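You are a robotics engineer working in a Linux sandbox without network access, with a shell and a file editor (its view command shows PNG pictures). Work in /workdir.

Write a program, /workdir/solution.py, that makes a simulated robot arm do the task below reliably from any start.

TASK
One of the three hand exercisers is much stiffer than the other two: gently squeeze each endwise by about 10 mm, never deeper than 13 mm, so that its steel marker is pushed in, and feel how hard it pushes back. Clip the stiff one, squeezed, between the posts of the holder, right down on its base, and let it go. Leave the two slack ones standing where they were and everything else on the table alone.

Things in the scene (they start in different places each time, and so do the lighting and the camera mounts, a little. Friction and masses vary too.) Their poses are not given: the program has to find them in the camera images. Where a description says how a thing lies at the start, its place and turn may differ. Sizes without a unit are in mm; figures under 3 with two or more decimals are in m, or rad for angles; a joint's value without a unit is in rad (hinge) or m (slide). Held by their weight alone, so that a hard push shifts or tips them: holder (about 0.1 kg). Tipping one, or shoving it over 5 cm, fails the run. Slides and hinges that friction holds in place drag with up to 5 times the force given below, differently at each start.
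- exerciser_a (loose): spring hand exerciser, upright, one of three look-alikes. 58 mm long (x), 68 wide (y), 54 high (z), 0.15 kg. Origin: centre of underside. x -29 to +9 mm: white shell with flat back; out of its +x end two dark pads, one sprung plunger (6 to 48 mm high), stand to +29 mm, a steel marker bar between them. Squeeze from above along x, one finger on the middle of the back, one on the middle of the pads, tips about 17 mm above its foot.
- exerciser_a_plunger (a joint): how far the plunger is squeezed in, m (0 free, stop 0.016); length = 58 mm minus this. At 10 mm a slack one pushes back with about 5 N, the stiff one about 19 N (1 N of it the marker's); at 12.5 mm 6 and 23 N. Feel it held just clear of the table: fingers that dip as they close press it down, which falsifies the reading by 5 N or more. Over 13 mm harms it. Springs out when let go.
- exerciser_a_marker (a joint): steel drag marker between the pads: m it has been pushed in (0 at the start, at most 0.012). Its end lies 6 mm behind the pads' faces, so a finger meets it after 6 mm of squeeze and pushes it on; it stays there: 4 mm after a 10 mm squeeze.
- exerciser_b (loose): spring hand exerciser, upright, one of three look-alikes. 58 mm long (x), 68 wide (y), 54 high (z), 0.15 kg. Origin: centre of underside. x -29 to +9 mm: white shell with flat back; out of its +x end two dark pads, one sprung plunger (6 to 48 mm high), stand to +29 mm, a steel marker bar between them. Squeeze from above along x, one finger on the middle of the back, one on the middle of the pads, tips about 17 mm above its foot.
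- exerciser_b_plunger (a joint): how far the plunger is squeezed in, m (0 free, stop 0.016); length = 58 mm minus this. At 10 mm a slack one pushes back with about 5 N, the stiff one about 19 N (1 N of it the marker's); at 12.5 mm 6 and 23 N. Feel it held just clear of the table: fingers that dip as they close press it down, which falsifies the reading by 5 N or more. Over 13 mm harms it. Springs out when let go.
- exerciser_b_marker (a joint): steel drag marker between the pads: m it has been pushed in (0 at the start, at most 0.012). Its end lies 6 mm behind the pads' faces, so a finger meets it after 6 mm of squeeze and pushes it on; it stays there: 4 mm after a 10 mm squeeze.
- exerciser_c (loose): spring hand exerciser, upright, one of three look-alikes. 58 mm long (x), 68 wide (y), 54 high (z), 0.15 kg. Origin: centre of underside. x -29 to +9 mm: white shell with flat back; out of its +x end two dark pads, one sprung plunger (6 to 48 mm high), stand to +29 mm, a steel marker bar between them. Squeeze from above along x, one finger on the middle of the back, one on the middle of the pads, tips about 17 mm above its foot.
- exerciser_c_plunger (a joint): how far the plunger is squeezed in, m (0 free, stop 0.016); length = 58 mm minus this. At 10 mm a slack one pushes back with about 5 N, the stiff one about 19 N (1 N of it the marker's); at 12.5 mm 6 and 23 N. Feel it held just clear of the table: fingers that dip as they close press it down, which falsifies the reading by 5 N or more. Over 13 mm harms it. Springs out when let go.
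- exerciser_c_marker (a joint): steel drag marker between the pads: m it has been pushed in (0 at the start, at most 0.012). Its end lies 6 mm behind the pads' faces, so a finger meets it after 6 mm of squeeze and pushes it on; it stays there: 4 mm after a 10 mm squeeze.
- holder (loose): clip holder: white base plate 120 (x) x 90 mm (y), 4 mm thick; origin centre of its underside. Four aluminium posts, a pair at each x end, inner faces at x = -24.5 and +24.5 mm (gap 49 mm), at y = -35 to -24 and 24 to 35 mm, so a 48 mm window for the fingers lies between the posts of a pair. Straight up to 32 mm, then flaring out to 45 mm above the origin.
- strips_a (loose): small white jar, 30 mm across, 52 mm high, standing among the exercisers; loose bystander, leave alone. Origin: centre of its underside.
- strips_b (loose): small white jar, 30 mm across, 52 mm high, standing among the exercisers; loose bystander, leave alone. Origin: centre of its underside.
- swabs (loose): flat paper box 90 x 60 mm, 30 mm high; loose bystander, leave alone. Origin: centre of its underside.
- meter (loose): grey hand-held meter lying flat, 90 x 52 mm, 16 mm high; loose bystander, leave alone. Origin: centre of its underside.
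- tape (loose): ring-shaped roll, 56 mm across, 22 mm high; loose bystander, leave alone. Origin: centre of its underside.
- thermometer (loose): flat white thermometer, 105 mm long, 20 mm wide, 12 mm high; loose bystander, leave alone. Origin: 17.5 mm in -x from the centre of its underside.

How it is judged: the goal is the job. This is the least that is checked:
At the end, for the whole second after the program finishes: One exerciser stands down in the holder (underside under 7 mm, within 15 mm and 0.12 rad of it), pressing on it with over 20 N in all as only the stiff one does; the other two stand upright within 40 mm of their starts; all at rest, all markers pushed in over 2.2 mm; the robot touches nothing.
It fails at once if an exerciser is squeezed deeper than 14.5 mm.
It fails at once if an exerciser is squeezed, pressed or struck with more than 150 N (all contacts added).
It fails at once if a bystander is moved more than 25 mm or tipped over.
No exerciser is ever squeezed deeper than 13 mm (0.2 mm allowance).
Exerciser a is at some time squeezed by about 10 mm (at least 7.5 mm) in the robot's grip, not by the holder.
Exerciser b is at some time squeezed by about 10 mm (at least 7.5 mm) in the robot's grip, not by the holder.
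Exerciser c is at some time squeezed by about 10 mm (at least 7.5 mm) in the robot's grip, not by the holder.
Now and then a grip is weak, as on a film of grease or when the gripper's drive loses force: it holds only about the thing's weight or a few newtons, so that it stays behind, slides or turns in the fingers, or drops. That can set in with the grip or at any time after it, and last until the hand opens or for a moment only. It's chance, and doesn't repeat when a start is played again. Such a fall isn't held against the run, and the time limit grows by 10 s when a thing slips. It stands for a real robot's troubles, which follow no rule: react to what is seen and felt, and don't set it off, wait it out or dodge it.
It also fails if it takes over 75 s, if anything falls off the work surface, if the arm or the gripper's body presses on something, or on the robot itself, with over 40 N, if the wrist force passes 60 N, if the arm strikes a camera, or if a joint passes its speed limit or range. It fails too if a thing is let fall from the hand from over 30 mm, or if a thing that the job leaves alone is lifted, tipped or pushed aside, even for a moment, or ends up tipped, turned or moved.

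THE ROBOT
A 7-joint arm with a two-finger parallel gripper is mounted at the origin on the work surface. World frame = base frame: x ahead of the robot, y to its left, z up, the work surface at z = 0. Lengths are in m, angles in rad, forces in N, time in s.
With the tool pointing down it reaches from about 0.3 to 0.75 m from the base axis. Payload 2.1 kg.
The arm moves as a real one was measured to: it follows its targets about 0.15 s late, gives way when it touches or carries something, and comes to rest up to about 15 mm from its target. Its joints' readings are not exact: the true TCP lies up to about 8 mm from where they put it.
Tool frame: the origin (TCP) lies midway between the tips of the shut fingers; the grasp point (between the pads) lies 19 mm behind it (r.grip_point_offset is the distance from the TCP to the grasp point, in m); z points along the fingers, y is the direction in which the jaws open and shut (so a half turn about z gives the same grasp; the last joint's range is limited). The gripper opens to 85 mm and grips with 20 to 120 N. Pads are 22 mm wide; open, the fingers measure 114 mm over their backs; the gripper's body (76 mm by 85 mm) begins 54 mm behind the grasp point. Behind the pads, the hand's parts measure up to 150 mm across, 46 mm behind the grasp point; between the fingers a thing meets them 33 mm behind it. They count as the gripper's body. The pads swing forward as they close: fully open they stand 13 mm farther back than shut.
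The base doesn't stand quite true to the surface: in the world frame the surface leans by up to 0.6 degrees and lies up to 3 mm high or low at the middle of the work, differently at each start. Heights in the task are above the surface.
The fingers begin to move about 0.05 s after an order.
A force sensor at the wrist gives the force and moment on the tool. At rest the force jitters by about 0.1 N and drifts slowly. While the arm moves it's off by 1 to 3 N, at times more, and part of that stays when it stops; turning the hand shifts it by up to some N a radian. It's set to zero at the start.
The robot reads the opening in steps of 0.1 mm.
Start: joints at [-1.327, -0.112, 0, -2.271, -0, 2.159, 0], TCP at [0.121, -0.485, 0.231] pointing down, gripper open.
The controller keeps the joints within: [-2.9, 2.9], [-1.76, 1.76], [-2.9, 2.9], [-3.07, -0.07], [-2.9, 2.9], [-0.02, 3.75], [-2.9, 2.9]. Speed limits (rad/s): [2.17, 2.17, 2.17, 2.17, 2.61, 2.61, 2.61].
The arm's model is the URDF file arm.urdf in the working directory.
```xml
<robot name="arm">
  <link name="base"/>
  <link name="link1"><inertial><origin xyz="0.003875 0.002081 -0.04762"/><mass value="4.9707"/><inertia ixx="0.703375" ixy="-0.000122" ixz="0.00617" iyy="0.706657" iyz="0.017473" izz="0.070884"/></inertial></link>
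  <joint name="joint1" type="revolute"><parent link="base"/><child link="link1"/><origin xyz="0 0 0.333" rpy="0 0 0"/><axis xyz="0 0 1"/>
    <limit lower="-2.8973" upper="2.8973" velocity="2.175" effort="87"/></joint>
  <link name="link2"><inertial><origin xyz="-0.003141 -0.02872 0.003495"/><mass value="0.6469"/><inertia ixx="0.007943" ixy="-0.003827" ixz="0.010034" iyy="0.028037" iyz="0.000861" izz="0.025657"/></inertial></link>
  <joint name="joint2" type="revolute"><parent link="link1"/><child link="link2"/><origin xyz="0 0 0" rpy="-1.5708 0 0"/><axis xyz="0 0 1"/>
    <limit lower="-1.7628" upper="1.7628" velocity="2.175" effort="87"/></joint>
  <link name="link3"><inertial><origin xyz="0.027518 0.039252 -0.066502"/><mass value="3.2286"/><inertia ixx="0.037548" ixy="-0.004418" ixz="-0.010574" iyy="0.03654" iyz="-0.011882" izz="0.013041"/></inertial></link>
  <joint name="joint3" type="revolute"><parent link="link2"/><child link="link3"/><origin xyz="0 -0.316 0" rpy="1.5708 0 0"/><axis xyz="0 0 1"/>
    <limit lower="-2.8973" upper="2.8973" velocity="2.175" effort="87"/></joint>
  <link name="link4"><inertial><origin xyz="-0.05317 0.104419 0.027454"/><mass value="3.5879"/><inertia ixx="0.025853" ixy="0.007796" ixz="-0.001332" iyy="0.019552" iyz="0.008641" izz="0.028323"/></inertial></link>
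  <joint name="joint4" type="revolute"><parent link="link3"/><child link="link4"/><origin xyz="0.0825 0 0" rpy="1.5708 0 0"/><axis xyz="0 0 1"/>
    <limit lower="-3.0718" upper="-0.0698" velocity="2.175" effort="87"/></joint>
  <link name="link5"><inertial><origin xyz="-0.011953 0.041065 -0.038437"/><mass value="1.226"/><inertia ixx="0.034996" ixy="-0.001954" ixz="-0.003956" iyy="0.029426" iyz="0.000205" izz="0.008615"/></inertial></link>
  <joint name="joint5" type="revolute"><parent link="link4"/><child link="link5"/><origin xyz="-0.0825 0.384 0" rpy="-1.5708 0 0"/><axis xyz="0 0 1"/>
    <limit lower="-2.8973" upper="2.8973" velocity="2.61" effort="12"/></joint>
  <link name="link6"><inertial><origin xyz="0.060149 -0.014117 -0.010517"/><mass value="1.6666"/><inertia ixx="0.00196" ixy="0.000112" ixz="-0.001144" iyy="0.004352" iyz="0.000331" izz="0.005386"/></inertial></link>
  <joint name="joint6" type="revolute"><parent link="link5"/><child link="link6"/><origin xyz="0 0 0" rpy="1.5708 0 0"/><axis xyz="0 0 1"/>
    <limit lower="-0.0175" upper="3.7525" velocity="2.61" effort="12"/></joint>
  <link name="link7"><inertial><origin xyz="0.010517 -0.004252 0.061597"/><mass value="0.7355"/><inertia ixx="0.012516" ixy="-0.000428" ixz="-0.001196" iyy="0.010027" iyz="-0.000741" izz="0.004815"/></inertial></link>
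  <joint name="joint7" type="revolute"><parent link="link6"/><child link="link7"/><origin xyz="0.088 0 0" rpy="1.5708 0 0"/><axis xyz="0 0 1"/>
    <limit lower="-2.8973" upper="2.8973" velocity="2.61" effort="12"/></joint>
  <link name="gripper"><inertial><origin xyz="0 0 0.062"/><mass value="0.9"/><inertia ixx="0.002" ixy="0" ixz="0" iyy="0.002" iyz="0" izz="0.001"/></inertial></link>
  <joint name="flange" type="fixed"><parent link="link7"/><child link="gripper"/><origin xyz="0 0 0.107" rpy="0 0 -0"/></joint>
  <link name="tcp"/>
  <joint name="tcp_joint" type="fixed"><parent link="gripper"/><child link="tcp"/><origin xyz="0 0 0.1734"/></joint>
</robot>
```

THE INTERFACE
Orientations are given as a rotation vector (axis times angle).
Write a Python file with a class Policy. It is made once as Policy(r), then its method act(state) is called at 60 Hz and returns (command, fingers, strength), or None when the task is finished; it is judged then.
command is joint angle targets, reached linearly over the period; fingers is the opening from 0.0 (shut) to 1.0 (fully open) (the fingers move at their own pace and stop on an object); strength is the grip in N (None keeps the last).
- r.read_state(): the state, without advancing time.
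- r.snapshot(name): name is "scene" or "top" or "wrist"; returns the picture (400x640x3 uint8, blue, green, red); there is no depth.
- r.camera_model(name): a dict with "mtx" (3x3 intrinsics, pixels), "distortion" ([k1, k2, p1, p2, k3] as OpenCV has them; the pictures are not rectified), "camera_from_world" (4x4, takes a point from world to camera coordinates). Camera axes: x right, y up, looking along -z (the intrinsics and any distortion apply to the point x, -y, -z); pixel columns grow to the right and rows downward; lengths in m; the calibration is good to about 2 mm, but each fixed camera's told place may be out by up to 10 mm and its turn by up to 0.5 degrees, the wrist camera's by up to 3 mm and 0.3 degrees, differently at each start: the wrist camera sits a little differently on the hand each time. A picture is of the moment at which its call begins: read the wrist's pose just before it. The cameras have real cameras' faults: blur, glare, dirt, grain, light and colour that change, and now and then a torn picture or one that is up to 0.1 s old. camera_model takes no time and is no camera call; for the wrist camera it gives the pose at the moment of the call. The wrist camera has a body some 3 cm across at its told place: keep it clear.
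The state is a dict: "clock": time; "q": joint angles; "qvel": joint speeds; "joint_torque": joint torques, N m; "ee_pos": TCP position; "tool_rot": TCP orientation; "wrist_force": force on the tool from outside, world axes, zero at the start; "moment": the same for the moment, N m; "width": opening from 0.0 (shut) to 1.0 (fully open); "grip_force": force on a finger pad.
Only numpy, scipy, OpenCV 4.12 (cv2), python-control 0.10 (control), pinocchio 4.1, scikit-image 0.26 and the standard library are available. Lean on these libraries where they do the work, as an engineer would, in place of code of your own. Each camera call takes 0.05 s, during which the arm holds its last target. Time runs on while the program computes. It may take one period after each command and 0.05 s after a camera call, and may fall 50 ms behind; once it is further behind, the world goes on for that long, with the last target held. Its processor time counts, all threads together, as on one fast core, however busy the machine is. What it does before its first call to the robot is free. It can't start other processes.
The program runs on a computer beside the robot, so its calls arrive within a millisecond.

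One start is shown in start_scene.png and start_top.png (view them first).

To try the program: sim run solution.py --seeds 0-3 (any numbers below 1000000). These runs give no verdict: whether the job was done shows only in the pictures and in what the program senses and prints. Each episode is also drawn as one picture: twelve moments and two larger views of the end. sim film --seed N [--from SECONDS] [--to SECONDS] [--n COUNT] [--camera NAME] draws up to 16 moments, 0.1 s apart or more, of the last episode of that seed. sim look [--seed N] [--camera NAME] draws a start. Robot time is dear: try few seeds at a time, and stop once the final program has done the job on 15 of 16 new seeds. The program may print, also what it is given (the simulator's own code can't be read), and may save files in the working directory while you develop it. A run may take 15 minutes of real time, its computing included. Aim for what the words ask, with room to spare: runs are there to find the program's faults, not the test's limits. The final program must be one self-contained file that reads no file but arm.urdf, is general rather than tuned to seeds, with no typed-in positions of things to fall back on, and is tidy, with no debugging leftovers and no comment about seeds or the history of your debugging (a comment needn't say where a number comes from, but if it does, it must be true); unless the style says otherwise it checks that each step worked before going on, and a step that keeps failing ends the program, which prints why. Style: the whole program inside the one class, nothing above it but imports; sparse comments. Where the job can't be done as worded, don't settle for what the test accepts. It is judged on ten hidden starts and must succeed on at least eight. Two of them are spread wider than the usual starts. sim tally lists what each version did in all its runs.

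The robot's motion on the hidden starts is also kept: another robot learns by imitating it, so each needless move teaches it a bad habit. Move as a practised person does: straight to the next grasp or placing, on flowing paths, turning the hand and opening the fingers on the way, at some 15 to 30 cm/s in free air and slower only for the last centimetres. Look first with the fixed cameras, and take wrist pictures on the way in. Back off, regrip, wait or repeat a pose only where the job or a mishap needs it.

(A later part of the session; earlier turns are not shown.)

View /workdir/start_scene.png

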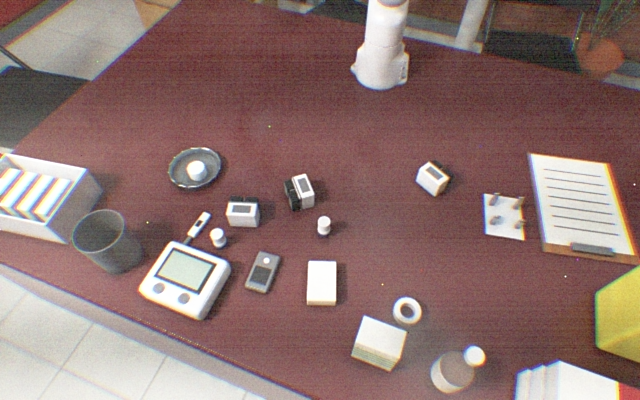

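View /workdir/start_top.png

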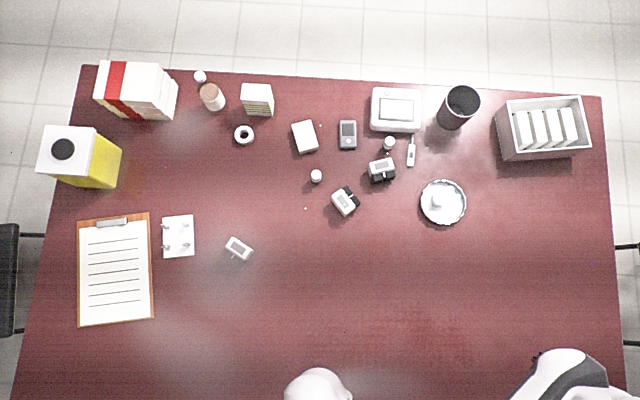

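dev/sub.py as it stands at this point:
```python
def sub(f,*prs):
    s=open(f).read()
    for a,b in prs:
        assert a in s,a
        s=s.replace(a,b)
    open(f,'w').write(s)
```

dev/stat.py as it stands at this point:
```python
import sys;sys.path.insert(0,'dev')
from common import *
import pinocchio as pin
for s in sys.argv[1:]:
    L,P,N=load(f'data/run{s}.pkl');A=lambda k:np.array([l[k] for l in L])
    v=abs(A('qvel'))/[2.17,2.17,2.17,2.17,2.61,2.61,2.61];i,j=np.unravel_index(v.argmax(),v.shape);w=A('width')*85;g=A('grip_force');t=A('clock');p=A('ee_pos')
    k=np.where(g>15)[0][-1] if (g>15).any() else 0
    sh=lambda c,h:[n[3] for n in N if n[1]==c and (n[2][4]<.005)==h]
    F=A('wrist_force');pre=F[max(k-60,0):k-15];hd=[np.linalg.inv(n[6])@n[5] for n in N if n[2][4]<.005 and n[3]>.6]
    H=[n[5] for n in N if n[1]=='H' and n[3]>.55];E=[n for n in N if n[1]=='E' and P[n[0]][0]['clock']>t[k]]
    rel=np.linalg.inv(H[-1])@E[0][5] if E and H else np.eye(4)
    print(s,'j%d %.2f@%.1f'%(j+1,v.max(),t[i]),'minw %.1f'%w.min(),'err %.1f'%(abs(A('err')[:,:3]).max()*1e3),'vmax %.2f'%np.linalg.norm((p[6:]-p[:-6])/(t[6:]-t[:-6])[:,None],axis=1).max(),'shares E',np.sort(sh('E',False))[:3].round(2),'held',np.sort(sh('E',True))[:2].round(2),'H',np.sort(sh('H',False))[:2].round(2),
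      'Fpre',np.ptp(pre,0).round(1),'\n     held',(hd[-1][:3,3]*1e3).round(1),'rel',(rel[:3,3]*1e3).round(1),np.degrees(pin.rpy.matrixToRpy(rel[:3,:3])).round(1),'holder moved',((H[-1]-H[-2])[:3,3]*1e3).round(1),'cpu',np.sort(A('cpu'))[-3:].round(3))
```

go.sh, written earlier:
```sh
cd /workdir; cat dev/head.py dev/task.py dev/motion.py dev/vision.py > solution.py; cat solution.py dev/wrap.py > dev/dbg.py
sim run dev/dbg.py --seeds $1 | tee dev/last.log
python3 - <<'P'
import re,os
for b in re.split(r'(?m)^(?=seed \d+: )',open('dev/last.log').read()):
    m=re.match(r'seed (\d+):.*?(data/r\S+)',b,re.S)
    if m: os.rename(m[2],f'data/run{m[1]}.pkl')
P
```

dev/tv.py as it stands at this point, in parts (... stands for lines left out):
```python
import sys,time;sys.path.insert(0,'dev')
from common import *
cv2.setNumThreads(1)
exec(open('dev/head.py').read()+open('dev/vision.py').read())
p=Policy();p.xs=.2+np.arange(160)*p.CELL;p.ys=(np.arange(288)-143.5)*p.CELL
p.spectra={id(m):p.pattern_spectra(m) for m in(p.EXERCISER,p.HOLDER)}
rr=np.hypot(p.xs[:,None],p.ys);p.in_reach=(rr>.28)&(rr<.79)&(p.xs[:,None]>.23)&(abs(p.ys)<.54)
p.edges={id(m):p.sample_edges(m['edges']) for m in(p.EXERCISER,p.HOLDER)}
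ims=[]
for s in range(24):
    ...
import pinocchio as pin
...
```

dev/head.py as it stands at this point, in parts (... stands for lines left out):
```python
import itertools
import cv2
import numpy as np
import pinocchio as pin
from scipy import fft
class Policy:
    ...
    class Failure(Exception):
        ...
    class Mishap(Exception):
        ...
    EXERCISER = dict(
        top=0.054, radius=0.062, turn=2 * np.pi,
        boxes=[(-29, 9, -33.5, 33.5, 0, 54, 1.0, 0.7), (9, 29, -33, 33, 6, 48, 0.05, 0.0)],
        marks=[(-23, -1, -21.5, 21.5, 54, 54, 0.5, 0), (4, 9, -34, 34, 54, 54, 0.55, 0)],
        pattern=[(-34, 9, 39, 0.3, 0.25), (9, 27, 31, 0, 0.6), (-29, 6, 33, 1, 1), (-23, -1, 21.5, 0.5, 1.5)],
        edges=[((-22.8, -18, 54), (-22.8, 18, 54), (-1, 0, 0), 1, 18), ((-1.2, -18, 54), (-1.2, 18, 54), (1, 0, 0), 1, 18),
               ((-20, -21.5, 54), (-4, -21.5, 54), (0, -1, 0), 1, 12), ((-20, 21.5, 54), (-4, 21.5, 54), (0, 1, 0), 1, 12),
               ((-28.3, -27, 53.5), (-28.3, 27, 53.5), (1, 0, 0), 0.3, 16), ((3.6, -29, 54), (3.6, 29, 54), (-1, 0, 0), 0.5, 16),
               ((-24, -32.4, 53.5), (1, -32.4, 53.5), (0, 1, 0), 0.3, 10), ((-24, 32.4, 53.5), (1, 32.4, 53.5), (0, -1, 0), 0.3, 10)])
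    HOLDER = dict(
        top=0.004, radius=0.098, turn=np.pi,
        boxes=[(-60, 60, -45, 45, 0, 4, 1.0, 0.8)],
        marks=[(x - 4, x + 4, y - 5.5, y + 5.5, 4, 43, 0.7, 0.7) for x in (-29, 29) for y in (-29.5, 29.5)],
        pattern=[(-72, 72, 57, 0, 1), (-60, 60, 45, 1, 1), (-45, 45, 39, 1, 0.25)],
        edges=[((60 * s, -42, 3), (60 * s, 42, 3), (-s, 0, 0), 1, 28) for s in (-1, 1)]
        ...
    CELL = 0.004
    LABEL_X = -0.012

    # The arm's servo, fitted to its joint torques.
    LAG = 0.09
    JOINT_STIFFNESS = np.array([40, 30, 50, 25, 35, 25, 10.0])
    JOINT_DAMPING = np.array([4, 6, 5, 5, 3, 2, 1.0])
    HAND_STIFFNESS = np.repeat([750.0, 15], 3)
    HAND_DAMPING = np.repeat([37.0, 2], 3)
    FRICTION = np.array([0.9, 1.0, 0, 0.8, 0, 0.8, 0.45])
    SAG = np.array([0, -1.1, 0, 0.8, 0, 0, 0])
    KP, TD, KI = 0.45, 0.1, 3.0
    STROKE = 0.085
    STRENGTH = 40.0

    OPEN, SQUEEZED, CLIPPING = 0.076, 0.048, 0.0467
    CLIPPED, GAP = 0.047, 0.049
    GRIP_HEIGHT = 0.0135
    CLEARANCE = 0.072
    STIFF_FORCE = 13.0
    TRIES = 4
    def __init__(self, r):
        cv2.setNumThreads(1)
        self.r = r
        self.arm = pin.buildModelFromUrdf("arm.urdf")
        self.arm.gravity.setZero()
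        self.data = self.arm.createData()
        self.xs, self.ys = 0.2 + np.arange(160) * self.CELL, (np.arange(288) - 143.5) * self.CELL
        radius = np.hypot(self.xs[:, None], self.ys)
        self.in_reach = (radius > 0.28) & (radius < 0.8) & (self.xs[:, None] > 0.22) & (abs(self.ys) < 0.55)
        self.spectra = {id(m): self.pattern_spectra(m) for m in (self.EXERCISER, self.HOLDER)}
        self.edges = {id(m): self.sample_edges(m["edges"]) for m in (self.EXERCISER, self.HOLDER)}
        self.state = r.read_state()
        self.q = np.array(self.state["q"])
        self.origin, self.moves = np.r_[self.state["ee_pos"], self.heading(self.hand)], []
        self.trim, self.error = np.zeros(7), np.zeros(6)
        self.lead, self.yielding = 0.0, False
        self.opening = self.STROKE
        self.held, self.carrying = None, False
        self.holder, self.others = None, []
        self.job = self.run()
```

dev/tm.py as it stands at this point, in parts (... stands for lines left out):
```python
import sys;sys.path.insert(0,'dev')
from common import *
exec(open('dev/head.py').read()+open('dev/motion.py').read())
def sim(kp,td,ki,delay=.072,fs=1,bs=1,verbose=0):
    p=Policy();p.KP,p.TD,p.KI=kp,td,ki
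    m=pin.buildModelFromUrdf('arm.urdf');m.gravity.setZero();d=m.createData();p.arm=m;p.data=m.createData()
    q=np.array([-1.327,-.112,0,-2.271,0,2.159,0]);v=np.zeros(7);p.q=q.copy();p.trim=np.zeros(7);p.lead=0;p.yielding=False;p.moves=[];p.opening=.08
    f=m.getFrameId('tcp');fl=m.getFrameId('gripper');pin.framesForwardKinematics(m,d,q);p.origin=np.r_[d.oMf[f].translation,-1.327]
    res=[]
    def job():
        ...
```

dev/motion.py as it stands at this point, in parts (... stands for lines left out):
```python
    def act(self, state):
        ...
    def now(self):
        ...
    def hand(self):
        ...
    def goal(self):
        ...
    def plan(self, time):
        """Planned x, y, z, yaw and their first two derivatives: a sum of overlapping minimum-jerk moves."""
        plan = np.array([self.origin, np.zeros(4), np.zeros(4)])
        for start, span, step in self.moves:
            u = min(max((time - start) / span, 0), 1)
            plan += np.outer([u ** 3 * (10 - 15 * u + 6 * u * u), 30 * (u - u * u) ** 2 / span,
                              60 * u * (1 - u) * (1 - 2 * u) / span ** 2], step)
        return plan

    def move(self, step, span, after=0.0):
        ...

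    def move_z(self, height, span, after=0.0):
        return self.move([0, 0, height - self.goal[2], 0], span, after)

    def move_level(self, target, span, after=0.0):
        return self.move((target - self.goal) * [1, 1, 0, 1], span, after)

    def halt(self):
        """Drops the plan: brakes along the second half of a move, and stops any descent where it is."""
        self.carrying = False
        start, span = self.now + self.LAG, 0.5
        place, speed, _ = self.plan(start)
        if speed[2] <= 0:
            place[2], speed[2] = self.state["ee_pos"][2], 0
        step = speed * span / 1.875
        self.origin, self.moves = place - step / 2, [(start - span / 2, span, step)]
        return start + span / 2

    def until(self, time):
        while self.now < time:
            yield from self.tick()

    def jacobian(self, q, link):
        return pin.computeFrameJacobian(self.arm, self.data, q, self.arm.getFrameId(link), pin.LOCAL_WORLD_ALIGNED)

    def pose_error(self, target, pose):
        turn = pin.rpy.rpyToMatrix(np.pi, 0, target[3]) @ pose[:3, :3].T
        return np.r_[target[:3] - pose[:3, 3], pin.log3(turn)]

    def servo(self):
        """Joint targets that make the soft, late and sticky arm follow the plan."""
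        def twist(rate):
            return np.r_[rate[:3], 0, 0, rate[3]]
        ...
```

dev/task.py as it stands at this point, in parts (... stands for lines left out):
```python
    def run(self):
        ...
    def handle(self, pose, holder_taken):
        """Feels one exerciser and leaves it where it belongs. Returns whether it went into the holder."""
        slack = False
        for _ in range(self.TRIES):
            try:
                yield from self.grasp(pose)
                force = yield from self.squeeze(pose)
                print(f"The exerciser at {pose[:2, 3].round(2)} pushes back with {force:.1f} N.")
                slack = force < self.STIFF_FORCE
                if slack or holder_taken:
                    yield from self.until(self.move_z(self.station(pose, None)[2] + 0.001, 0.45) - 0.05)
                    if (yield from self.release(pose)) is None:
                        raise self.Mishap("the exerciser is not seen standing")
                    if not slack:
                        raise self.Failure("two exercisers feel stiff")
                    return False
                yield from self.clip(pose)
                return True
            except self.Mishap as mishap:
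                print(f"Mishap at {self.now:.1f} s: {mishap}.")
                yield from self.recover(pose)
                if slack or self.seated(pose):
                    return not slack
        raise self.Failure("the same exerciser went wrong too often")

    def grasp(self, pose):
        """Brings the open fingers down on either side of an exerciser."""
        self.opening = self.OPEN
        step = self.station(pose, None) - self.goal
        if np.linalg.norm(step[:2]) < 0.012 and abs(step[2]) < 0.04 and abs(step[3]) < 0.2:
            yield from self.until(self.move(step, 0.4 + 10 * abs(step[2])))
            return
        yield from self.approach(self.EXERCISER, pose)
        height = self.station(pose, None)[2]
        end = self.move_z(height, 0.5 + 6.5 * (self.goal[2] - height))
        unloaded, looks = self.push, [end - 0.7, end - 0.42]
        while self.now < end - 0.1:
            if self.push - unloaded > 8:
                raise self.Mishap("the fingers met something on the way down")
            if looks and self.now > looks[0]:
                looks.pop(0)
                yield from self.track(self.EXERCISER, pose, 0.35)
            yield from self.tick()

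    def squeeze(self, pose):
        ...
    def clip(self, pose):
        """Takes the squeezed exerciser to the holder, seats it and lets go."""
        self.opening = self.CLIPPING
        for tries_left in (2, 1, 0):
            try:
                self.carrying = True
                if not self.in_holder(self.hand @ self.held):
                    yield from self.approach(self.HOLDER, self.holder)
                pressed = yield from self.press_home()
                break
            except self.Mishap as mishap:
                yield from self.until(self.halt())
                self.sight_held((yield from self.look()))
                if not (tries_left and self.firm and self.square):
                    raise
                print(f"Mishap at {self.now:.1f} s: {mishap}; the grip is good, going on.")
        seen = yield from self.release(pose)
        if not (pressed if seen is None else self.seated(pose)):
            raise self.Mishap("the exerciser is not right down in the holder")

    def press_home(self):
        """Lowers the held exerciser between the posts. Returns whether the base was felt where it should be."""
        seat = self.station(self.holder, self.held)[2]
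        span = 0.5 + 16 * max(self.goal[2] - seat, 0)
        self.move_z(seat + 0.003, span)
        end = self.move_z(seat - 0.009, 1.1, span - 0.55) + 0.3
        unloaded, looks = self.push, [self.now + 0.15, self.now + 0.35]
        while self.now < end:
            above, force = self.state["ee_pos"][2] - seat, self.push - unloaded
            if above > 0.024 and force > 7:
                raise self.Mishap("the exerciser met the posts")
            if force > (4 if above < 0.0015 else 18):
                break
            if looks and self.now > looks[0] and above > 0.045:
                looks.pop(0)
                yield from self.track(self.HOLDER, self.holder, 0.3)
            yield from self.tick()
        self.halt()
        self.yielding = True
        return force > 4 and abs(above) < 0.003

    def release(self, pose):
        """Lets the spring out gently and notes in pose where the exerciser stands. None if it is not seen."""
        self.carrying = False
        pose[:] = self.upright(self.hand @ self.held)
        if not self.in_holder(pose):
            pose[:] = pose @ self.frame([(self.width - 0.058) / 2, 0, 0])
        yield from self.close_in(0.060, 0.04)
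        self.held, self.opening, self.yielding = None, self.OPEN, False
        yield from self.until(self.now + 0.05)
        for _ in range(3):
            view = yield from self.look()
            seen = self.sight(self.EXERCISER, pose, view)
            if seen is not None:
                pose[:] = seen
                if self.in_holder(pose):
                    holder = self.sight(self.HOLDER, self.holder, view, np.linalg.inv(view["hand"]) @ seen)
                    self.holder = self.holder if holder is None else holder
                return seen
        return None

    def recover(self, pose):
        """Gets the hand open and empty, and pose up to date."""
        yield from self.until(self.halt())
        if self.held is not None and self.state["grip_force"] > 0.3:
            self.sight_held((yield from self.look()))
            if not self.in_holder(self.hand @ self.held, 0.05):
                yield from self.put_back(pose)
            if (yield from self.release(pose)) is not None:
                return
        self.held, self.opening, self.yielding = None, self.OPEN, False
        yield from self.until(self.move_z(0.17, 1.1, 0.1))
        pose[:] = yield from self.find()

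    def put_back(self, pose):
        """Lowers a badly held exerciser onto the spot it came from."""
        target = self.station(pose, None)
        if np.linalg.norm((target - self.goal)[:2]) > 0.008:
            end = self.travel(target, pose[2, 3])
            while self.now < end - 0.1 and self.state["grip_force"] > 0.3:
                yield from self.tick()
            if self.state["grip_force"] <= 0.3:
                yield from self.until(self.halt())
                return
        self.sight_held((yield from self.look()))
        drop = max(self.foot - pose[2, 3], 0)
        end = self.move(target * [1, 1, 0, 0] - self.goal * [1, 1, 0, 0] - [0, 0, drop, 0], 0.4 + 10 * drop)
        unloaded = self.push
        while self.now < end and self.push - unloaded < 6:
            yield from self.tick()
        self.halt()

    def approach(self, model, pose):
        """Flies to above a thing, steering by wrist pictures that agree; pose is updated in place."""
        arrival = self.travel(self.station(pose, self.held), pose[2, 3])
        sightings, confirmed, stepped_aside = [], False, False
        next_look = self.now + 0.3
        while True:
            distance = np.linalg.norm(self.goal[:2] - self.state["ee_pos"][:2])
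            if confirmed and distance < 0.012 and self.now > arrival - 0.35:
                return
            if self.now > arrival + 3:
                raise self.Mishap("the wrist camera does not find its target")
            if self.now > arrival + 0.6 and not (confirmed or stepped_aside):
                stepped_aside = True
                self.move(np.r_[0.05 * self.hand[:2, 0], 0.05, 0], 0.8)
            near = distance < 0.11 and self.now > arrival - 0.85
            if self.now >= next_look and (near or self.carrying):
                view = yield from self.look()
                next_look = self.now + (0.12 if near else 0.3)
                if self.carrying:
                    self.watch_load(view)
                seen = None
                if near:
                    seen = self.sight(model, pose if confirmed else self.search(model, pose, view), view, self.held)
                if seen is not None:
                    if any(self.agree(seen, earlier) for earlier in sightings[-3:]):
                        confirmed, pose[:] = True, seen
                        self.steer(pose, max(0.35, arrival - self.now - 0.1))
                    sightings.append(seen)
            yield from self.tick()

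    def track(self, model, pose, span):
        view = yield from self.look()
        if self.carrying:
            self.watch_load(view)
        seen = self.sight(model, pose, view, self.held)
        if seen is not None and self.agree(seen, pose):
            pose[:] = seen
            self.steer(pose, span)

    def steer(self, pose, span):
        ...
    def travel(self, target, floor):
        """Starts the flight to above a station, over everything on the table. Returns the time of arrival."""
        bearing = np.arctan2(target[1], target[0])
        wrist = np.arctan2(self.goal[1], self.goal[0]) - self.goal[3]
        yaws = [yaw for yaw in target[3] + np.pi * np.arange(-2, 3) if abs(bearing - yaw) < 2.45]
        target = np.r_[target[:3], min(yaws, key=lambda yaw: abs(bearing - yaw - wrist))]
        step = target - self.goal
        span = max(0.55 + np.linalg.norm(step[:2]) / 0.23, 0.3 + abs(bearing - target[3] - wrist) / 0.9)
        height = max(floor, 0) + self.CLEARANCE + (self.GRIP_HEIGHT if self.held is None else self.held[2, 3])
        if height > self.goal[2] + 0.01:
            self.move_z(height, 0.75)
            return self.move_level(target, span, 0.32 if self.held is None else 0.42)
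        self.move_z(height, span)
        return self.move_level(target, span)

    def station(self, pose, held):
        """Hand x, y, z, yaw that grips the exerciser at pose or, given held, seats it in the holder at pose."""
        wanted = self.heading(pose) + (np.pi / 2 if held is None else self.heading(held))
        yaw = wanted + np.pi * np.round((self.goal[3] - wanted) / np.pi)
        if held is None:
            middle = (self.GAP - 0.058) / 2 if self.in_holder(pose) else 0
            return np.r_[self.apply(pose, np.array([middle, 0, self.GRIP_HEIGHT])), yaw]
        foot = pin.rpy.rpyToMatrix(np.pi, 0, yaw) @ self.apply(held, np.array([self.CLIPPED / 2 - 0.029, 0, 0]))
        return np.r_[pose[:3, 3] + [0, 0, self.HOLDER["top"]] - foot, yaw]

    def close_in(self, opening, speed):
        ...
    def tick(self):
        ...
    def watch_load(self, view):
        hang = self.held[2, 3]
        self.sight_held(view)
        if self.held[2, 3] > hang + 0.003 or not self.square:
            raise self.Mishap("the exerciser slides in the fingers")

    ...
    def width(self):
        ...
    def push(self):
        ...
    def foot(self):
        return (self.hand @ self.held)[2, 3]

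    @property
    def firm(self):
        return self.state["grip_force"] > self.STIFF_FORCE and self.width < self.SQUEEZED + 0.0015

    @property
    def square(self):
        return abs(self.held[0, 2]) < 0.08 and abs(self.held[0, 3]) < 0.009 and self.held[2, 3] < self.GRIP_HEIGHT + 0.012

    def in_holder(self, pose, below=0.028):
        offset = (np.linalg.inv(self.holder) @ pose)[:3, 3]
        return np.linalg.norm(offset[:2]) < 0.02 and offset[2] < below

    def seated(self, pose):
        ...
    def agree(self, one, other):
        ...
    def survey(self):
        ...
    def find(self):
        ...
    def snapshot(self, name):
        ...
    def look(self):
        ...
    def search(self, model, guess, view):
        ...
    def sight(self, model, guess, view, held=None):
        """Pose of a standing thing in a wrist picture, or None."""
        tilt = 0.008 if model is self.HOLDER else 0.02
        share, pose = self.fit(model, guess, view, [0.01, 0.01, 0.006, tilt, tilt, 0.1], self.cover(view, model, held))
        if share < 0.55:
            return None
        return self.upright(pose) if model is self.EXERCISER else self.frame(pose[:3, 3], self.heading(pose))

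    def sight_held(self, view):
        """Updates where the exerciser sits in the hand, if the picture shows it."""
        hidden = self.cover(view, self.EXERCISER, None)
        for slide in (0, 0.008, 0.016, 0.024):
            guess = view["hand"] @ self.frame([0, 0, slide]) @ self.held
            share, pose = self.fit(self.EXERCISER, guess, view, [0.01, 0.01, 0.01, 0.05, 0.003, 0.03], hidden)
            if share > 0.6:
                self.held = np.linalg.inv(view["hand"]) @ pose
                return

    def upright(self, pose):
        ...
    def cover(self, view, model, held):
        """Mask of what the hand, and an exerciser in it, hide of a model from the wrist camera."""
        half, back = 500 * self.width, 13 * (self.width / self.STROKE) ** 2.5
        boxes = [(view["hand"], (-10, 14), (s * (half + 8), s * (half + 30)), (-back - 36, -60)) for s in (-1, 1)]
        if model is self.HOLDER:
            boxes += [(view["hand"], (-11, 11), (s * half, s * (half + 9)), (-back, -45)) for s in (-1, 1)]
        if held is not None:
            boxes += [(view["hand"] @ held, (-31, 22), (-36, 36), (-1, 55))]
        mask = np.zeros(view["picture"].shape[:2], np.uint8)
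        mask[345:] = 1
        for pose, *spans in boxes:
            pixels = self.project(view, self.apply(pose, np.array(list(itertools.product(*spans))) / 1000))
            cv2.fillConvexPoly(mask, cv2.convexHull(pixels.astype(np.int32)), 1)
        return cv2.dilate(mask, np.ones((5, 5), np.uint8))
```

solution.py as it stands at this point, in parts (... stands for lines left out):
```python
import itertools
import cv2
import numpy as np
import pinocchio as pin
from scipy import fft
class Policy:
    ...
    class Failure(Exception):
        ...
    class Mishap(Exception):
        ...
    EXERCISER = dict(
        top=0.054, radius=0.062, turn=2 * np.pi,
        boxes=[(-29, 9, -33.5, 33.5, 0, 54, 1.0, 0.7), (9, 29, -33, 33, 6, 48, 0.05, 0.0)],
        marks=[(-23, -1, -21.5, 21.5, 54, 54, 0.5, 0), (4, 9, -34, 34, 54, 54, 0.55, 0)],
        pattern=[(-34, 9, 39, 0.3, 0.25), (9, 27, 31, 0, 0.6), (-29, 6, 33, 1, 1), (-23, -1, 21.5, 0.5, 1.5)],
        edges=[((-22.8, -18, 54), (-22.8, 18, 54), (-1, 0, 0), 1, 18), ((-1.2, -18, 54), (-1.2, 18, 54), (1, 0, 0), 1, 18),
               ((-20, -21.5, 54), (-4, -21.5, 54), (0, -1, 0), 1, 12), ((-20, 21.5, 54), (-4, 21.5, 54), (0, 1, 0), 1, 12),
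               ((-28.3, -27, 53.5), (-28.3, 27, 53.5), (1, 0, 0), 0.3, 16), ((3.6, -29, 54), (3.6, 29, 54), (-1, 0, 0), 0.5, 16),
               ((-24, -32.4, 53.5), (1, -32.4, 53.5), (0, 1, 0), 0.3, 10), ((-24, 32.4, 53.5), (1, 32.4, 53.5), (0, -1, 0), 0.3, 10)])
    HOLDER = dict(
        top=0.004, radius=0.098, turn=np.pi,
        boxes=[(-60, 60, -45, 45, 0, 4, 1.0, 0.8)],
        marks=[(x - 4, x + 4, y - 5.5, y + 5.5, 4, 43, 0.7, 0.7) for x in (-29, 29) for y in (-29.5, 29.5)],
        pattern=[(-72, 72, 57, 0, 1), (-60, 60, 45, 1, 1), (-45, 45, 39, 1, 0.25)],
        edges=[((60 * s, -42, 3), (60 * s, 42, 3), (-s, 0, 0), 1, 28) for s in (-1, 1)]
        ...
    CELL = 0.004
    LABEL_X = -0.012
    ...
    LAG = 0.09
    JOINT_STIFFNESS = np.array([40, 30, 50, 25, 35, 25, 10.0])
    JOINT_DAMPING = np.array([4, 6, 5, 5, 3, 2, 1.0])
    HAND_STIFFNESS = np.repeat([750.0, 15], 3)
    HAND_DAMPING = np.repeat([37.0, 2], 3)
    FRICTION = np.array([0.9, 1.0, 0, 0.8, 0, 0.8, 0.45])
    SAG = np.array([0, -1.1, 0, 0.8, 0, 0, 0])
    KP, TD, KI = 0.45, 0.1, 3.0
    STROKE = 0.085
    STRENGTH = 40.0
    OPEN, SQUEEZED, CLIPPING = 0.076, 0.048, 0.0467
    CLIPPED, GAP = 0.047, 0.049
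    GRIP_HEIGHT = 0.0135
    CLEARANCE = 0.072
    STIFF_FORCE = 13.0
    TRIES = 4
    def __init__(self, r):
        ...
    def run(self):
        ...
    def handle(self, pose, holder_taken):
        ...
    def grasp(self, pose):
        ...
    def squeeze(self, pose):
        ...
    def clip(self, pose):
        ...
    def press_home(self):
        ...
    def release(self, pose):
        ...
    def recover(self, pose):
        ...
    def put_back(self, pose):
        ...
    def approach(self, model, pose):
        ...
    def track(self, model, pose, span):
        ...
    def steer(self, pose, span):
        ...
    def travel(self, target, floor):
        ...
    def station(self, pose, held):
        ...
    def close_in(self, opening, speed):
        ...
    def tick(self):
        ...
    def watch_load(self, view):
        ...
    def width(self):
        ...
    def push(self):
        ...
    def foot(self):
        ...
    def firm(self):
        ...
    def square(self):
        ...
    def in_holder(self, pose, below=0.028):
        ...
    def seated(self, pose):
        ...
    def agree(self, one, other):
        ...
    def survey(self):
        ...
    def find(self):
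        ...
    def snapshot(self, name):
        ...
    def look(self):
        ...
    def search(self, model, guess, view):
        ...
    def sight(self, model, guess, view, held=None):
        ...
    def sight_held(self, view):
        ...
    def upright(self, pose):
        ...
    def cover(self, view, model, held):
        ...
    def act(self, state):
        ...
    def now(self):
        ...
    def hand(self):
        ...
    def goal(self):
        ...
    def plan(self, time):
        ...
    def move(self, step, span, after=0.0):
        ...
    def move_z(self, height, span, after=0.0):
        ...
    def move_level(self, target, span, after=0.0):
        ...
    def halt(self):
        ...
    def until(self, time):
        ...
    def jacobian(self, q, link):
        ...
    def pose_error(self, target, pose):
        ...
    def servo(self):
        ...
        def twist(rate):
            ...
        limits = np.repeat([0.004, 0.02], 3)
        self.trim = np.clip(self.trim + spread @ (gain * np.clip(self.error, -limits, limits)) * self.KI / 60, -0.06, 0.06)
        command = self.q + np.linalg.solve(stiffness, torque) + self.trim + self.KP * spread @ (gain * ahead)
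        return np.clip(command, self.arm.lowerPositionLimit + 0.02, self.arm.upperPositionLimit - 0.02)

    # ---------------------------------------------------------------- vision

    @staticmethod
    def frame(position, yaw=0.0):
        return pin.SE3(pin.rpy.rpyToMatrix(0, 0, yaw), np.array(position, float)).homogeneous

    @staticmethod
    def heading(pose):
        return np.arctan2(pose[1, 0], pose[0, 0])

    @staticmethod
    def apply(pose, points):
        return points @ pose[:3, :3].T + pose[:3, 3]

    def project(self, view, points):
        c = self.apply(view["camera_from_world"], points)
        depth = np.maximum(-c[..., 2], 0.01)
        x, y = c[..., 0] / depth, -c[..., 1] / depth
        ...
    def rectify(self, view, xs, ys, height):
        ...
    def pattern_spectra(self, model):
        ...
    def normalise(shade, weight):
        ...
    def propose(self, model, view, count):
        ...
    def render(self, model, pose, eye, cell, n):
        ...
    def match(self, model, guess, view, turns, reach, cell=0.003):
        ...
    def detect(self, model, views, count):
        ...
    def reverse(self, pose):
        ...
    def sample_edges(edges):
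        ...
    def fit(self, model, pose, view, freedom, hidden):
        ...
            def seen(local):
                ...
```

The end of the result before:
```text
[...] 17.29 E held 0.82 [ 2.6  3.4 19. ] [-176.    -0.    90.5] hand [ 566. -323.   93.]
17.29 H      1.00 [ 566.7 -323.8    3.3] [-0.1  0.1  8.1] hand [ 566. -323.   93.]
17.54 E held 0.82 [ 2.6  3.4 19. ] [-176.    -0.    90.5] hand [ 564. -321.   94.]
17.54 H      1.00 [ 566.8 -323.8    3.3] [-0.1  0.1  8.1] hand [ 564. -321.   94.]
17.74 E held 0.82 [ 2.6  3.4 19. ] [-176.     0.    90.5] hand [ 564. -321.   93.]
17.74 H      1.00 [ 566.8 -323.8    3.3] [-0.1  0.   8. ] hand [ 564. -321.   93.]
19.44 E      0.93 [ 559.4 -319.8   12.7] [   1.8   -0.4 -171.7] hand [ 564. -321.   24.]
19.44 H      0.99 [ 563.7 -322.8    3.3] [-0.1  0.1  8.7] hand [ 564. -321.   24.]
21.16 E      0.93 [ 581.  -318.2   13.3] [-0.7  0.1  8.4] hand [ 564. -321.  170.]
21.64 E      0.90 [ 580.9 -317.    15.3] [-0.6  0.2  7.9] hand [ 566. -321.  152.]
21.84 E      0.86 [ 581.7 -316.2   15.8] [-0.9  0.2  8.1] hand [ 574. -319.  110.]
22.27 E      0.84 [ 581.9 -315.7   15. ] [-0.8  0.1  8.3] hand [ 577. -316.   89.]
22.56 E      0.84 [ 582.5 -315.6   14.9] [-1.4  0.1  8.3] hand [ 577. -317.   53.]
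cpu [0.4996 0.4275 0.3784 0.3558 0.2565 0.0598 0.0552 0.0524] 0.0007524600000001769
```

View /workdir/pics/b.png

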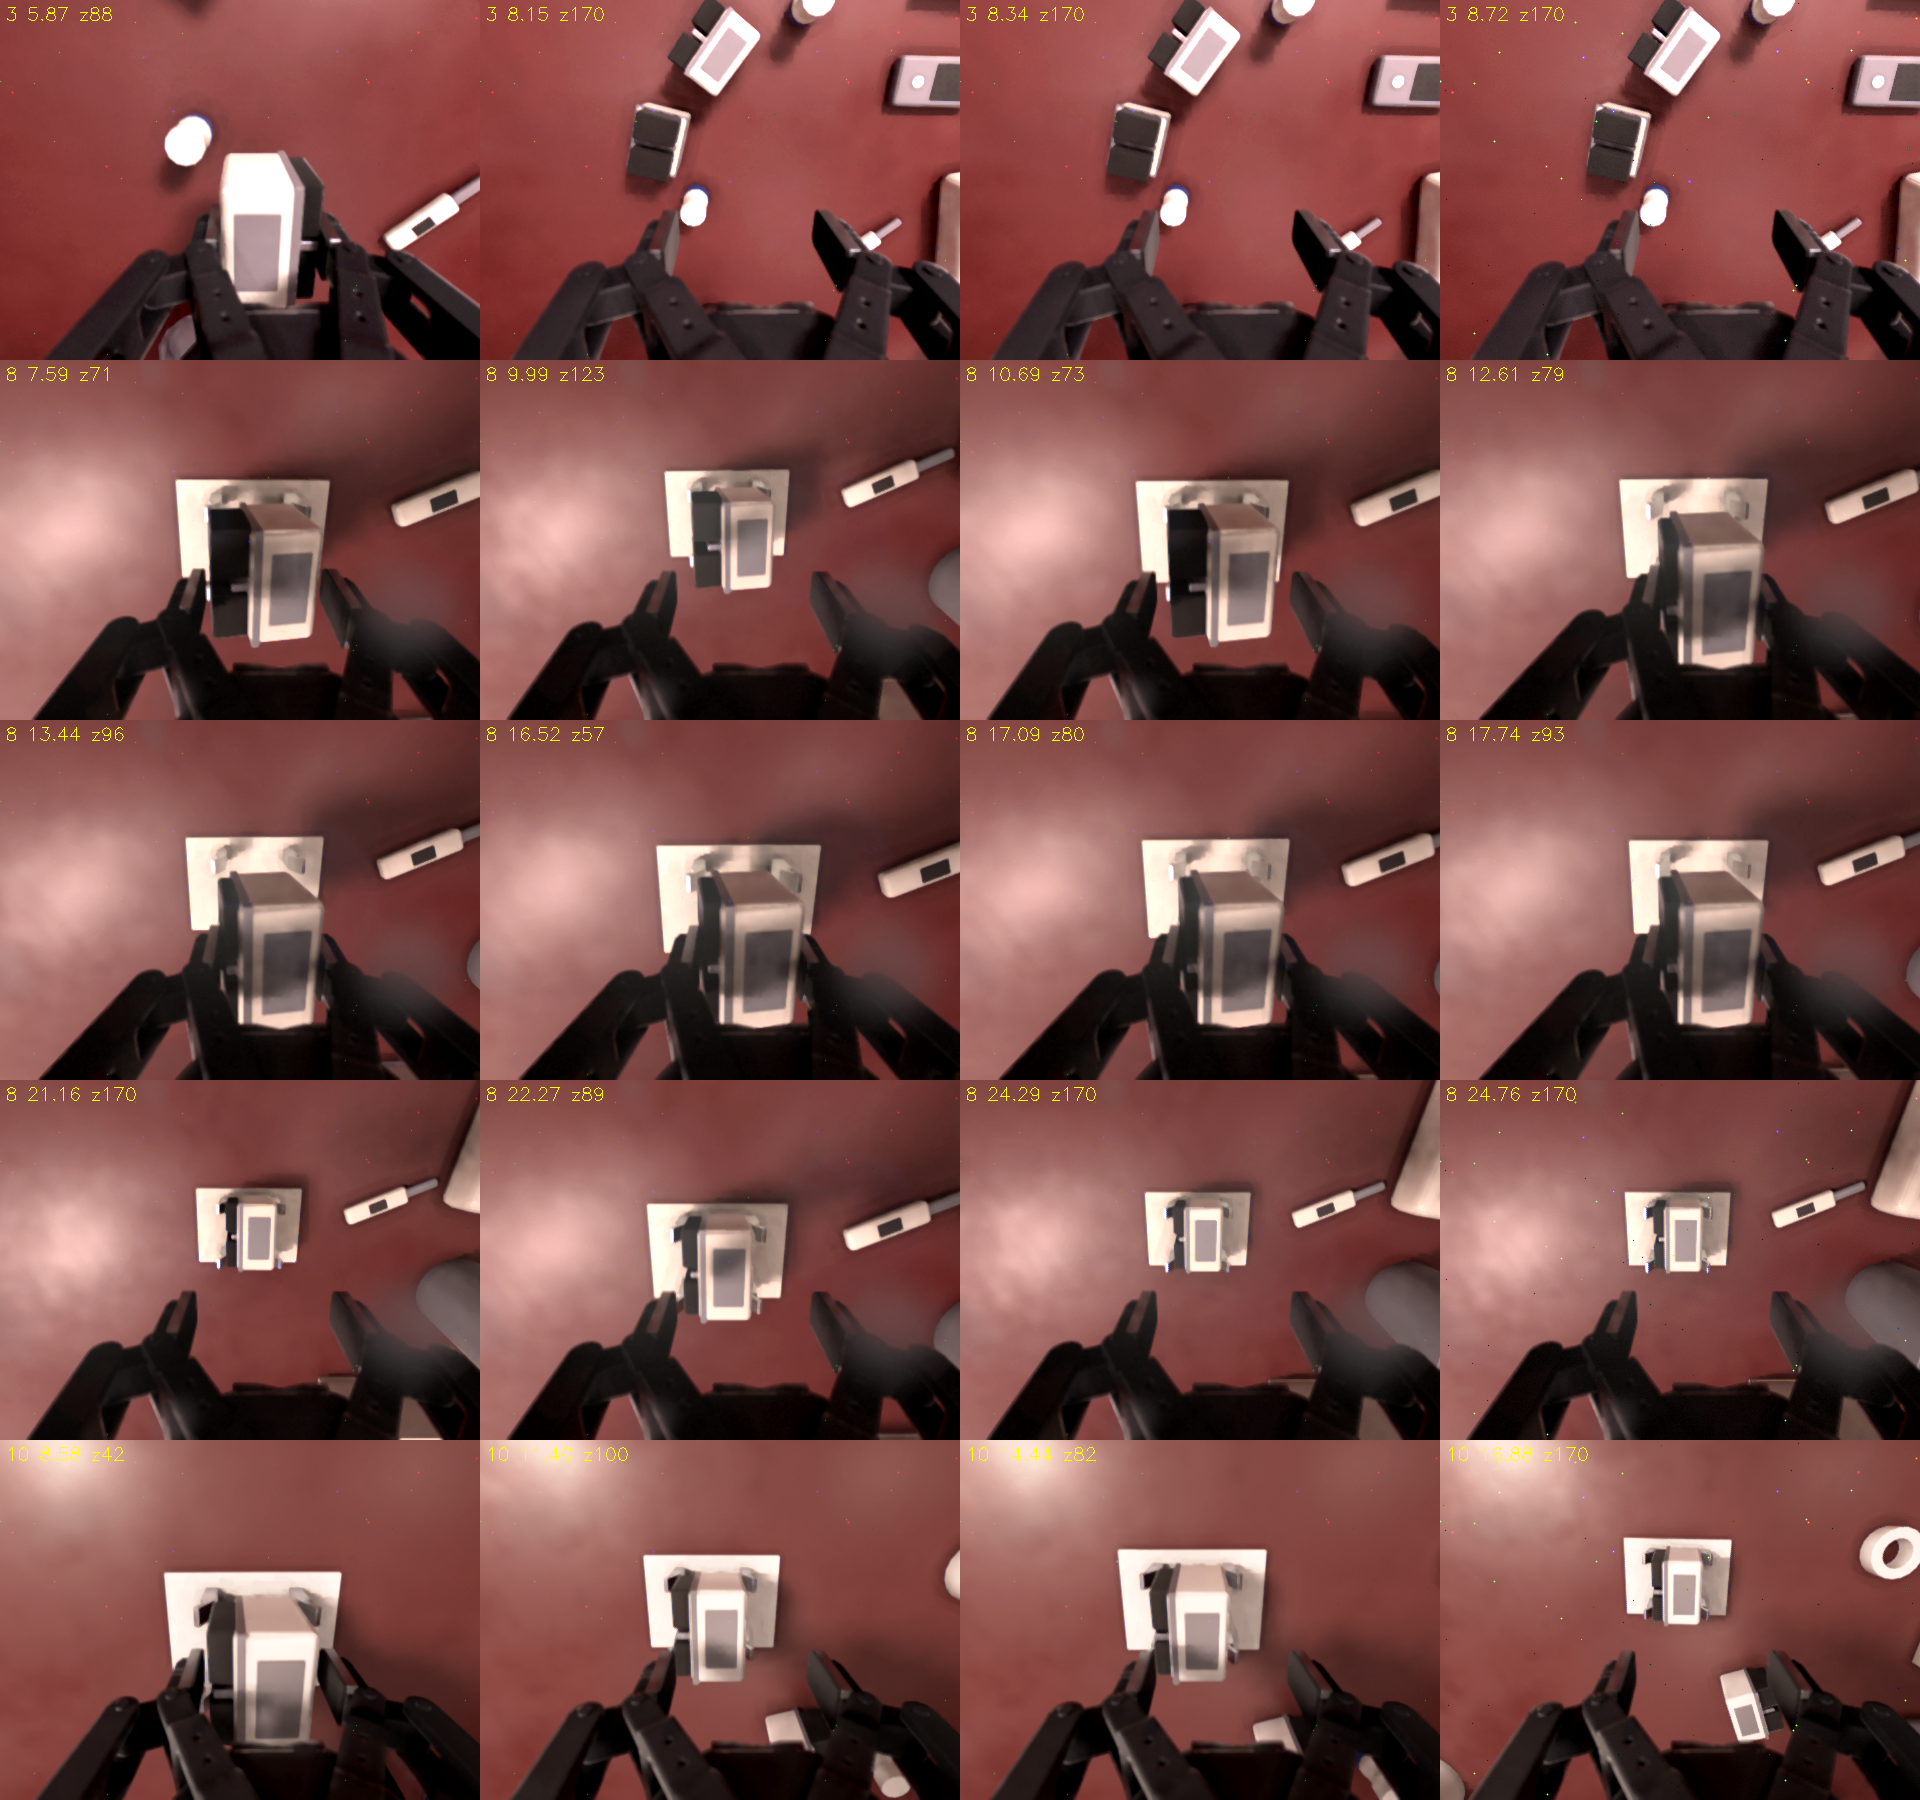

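```bash
cd /workdir; python3 - <<'E'
import sys;sys.path.insert(0,'dev')
from sub import sub
sub('dev/head.py',('self.heading(self.hand)], []','self.heading(self.hand), 0], []'),('0.8, 0, 0.8, 0.45','0.8, 0.6, 0.8, 0.45'),('self.held, self.carrying = None, False','self.held, self.carrying, self.astride = None, False, False'))
s=open('dev/motion.py').read();a=s.index('    def halt');b=s.index('    def until')
s=s[:a]+'''    def halt(self):
        """Drops the plan and brakes along the second half of a move. Returns the time of standstill."""
        self.carrying = False
        start = self.now + self.LAG
        place, speed, _ = self.plan(start)
        span = 0.1 + 1.5 * np.linalg.norm(speed[:3]) + 0.3 * np.linalg.norm(speed[3:])
        step = speed * span / 1.875
        self.origin, self.moves = place - step / 2, [(start - span / 2, span, step)]
        return start + span / 2

    def stop_on_contact(self):
        self.origin, self.moves = self.plan(self.now)[0], []
        self.origin[2] = self.state["ee_pos"][2]

'''+s[b:]
open('dev/motion.py','w').write(s)
sub('dev/motion.py',('x, y, z, yaw and','x, y, z, yaw, pitch and'),('np.zeros(4), np.zeros(4)','np.zeros(5), np.zeros(5)'),('self.goal[2], 0]','self.goal[2], 0, 0]'),('[1, 1, 0, 1], span','[1, 1, 0, 1, 1], span'),
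('''    def pose_error(self, target, pose):
        turn = pin.rpy.rpyToMatrix(np.pi, 0, target[3]) @''','''    @staticmethod
    def attitude(yaw, pitch):
        """Hand pointing down, then pitched about the line in which the jaws move."""
        return pin.rpy.rpyToMatrix(np.pi, -pitch, yaw)

    def pose_error(self, target, pose):
        turn = self.attitude(*target[3:]) @'''),
('np.r_[rate[:3], 0, 0, rate[3]]','np.r_[rate[:3], rate[4] * np.sin(target[3]), -rate[4] * np.cos(target[3]), rate[3]]'))
s=open('dev/task.py').read();a=s.index('    def recover');b=s.index('    def approach')
s=s[:a]+'''    def recover(self, pose):
        """Gets the hand open and empty, and pose up to date."""
        yield from self.until(self.halt())
        if self.held is not None:
            in_sight = self.sight_held((yield from self.look()))
            over_posts = self.in_holder(self.hand @ self.held, 0.05)
            if self.touching and not over_posts:
                yield from self.put_back(pose)
            self.astride = self.touching or (in_sight and over_posts)
            if self.astride:
                yield from self.release(pose)
        self.held, self.opening, self.yielding = None, self.OPEN, False
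        if not self.astride:
            yield from self.until(self.move([0, 0, 0.17 - self.goal[2], 0, -self.goal[4]], 1.1, 0.1))
            pose[:] = yield from self.find()

    def put_back(self, pose):
        """Lowers a badly held exerciser onto the spot it came from."""
        target = self.station(pose, self.held)
        near = np.linalg.norm((target - self.goal)[:2]) < 0.012
        end = self.move_level(target, 0.3) if near else self.travel(target, pose[2, 3])
        while self.now < end - 0.1 and self.touching:
            yield from self.tick()
        if self.touching:
            self.sight_held((yield from self.look()))
            drop = max(self.foot - pose[2, 3], 0)
            end, unloaded = self.move_z(self.state["ee_pos"][2] - drop, 0.4 + 10 * drop), self.push
            while self.now < end and self.touching:
                if self.push - unloaded > 6:
                    self.stop_on_contact()
                    break
                yield from self.tick()
        yield from self.until(self.halt())

'''+s[b:]
open('dev/task.py','w').write(s)
sub('dev/task.py',
('''                    if (yield from self.release(pose)) is None:
''','''                    yield from self.release(pose)
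                    if not self.astride:
'''),
('''        seen = yield from self.release(pose)
        if not (pressed if seen is None else self.seated(pose)):''','''        yield from self.release(pose)
        if not (self.seated(pose) if self.astride else pressed):'''),
('''stands. None if it is not seen."""
        self.carrying = False''','''stands, if it is seen."""
        self.carrying = self.astride = False'''),
('''                pose[:] = seen
                if self.in_holder(pose):''','''                pose[:], self.astride = seen, True
                if self.in_holder(pose):'''),
('''                return seen
        return None
''','''                return
'''),
('''        if np.linalg.norm(step[:2]) < 0.012 and abs(step[2]) < 0.04 and abs(step[3]) < 0.2:
            yield from self.until(self.move(step, 0.4 + 10 * abs(step[2])))
            return
''','''        if self.astride and np.linalg.norm(step[:2]) < 0.015 and abs(step[3]) < 0.2:
            yield from self.until(self.move(step, 0.4 + 10 * abs(step[2]) + 2 * abs(step[4])))
            return
        self.astride = False
'''),
('''                raise self.Mishap("the fingers met''','''                self.stop_on_contact()
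                raise self.Mishap("the fingers met'''),
('''                raise self.Mishap("the exerciser met''','''                self.stop_on_contact()
                raise self.Mishap("the exerciser met'''),
('''        self.halt()
        self.yielding''','''        self.stop_on_contact()
        self.yielding'''),
('0.05, 0], 0.8','0.05, 0, 0], 0.8'),
('abs(bearing - yaw - wrist))]','abs(bearing - yaw - wrist)), target[4]]'),
('''        """Hand x, y, z, yaw that grips the exerciser at pose or, given held, seats it in the holder at pose."""''','''        """Where the hand grips the exerciser at pose or, given held, seats it level in the holder at pose."""'''),
('self.GRIP_HEIGHT])), yaw]','self.GRIP_HEIGHT])), yaw, 0]'),
('''        foot = pin.rpy.rpyToMatrix(np.pi, 0, yaw) @''','''        pitch = np.arcsin(held[0, 2]) * np.clip(abs(held[0, 2]) / 0.02 - 1, 0, 1)
        foot = self.attitude(yaw, pitch) @'''),
('- foot, yaw]','- foot, yaw, pitch]'),
('''        wanted = self.heading(pose) + (np.pi / 2 if held is None else self.heading(held))
''','''        wanted = self.heading(pose) + (np.pi / 2 if held is None else self.heading(held))
'''),
('''        hang = self.held[2, 3]
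        self.sight_held(view)
        if self.held[2, 3] > hang + 0.003 or not self.square:''','''        before = self.held
        self.sight_held(view)
        if self.held[2, 3] > before[2, 3] + 0.003 or abs(self.held[0, 2] - before[0, 2]) > 0.07 or not self.deep:'''),
('''    def square(self):
        return abs(self.held[0, 2]) < 0.08 and abs(self.held[0, 3]) < 0.009 and self.held[2, 3] < self.GRIP_HEIGHT + 0.012''',
'''    def touching(self):
        return self.state["grip_force"] > 0.3

    @property
    def deep(self):
        """Whether the exerciser sits well enough in the fingers to be clipped."""
        middle = self.apply(self.held, np.array([0, 0, 0.03]))
        return abs(self.held[0, 2]) < 0.3 and abs(middle[0]) < 0.01 and middle[2] < -0.004'''),
('self.firm and self.square','self.firm and self.deep'),
('''        return self.upright(pose) if model is self.EXERCISER else self.frame(pose[:3, 3], self.heading(pose))''',
'''        if model is self.HOLDER:
            return self.frame(pose[:3, 3], self.heading(pose))
        # In the holder the pads hardly show, but only one way round is it centred between the posts.
        pose = self.upright(pose)
        centred = min(pose, self.reverse(pose), key=lambda way: np.linalg.norm((way - self.holder)[:2, 3]))
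        return centred if self.in_holder(centred, 0.05) else pose'''),
('''"""Updates where the exerciser sits in the hand, if the picture shows it."""''','''"""Updates where the exerciser sits in the hand. Returns whether the picture shows it."""'''),
('''@ pose
                return
''','''@ pose
                return True
        return False
'''),('[0.01, 0.01, 0.01, 0.05, 0.003','[0.01, 0.01, 0.01, 0.1, 0.003'),
('''                self.held = np.linalg.inv(view["hand"]) @ pose''','''                self.held = np.linalg.inv(view["hand"]) @ pose'''),
)
E
python3 -c "
import pinocchio as pin,numpy as np
r=pin.rpy.rpyToMatrix;print(np.allclose(r(np.pi,-.3,.7),r(np.pi,0,.7)@r(0,.3,0)), r(np.pi,0,.7)[:,1],np.sin(.7),-np.cos(.7))"
bash dev/go.sh 8 C; bash dev/go.sh 10 D; bash dev/go.sh 3 E; python3 dev/stat.py 8 10 3
```

```text
True [ 6.44217687e-01 -7.64842187e-01  1.22464680e-16] 0.644217687237691 -0.7648421872844885
seed 8: ran (30.7 s, 0.13 s of it while the program computed)
  peaks (forces smoothed over 0.04 s; joint_speed as a share of its limit): {'wrist_N': 18.87, 'joint_speed': 0.53}
  printed:
    The exerciser at [ 0.64 -0.2 ] pushes back with 20.1 N.
    inject C 7.2167
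    Mishap at 7.6 s: the grip gave way.
    The exerciser at [ 0.57 -0.32] pushes back with 27.6 N.
    Mishap at 15.4 s: the exerciser is not right down in the holder.
    The exerciser at [ 0.57 -0.32] pushes back with 17.8 N.
    The exerciser at [0.44 0.08] pushes back with 7.7 N.
    The exerciser at [0.6  0.27] pushes back with 5.7 N.
    Done: the stiff exerciser is in the holder.
    data/r217019987_12382.pkl
seed 8 drawn, picture: /workdir/pics/film_41_8.png
1 run
seed 10: ran (25.55 s, 0.15 s of it while the program computed)
  peaks (forces smoothed over 0.04 s; joint_speed as a share of its limit): {'wrist_N': 4.03, 'joint_speed': 0.6}
  printed:
    The exerciser at [ 0.4 -0.2] pushes back with 19.7 N.
    inject D 8.1333
    Mishap at 8.5 s: the grip gave way.
    The exerciser at [0.46 0.25] pushes back with 16.2 N.
    The exerciser at [ 0.59 -0.13] pushes back with 7.1 N.
    The exerciser at [0.53 0.08] pushes back with 6.3 N.
    Done: the stiff exerciser is in the holder.
    data/r217084447_15596.pkl
seed 10 drawn, picture: /workdir/pics/film_42_10.png
1 run
seed 3: ran (23.41 s, 0.09 s of it while the program computed)
  peaks (forces smoothed over 0.04 s; joint_speed as a share of its limit): {'wrist_N': 4.83, 'joint_speed': 0.59}
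  printed:
    The exerciser at [ 0.52 -0.16] pushes back with 18.8 N.
    inject E 5.7417
    Mishap at 6.2 s: the grip gave way; the grip is good, going on.
    The exerciser at [0.53 0.08] pushes back with 6.3 N.
    The exerciser at [0.66 0.18] pushes back with 5.6 N.
    Done: the stiff exerciser is in the holder.
    data/r217147998_18080.pkl
seed 3 drawn, picture: /workdir/pics/film_43_3.png
1 run
8 j7 0.53@6.2 minw 47.0 err 8.9 vmax 0.37 shares E [0.34 0.36 0.38] held [0.25 0.27] H [0.44 0.45] Fpre [1.2 1.4 1.4] 
     held [ 1.4  4.7 15.6] rel [14.4 -0.8  5. ] [   1.6   -0.3 -179.5] holder moved [-0.   0.   0.1] cpu [0.044 0.235 0.29 ]
10 j7 0.60@14.3 minw 47.0 err 3.0 vmax 0.35 shares E [0.56 0.7  0.73] held [0.74 0.76] H [0.98 0.99] Fpre [1.5 1.1 1.8] 
     held [-2.9  4.5  7.6] rel [4.1 1.4 2.6] [ 0.8 -0.3  0. ] holder moved [-0.1  0.1  0.1] cpu [0.036 0.036 0.325]
3 j7 0.59@12.4 minw 47.0 err 2.9 vmax 0.36 shares E [0.28 0.8  0.9 ] held [0.91 0.92] H [0.94 0.99] Fpre [2.6 2.  1.6] 
     held [ 0.  -6.8 17.3] rel [-3.3  0.8  2.7] [  -0.9    0.1 -180. ] holder moved [1.4 1.3 0. ] cpu [0.034 0.036 0.228]
```

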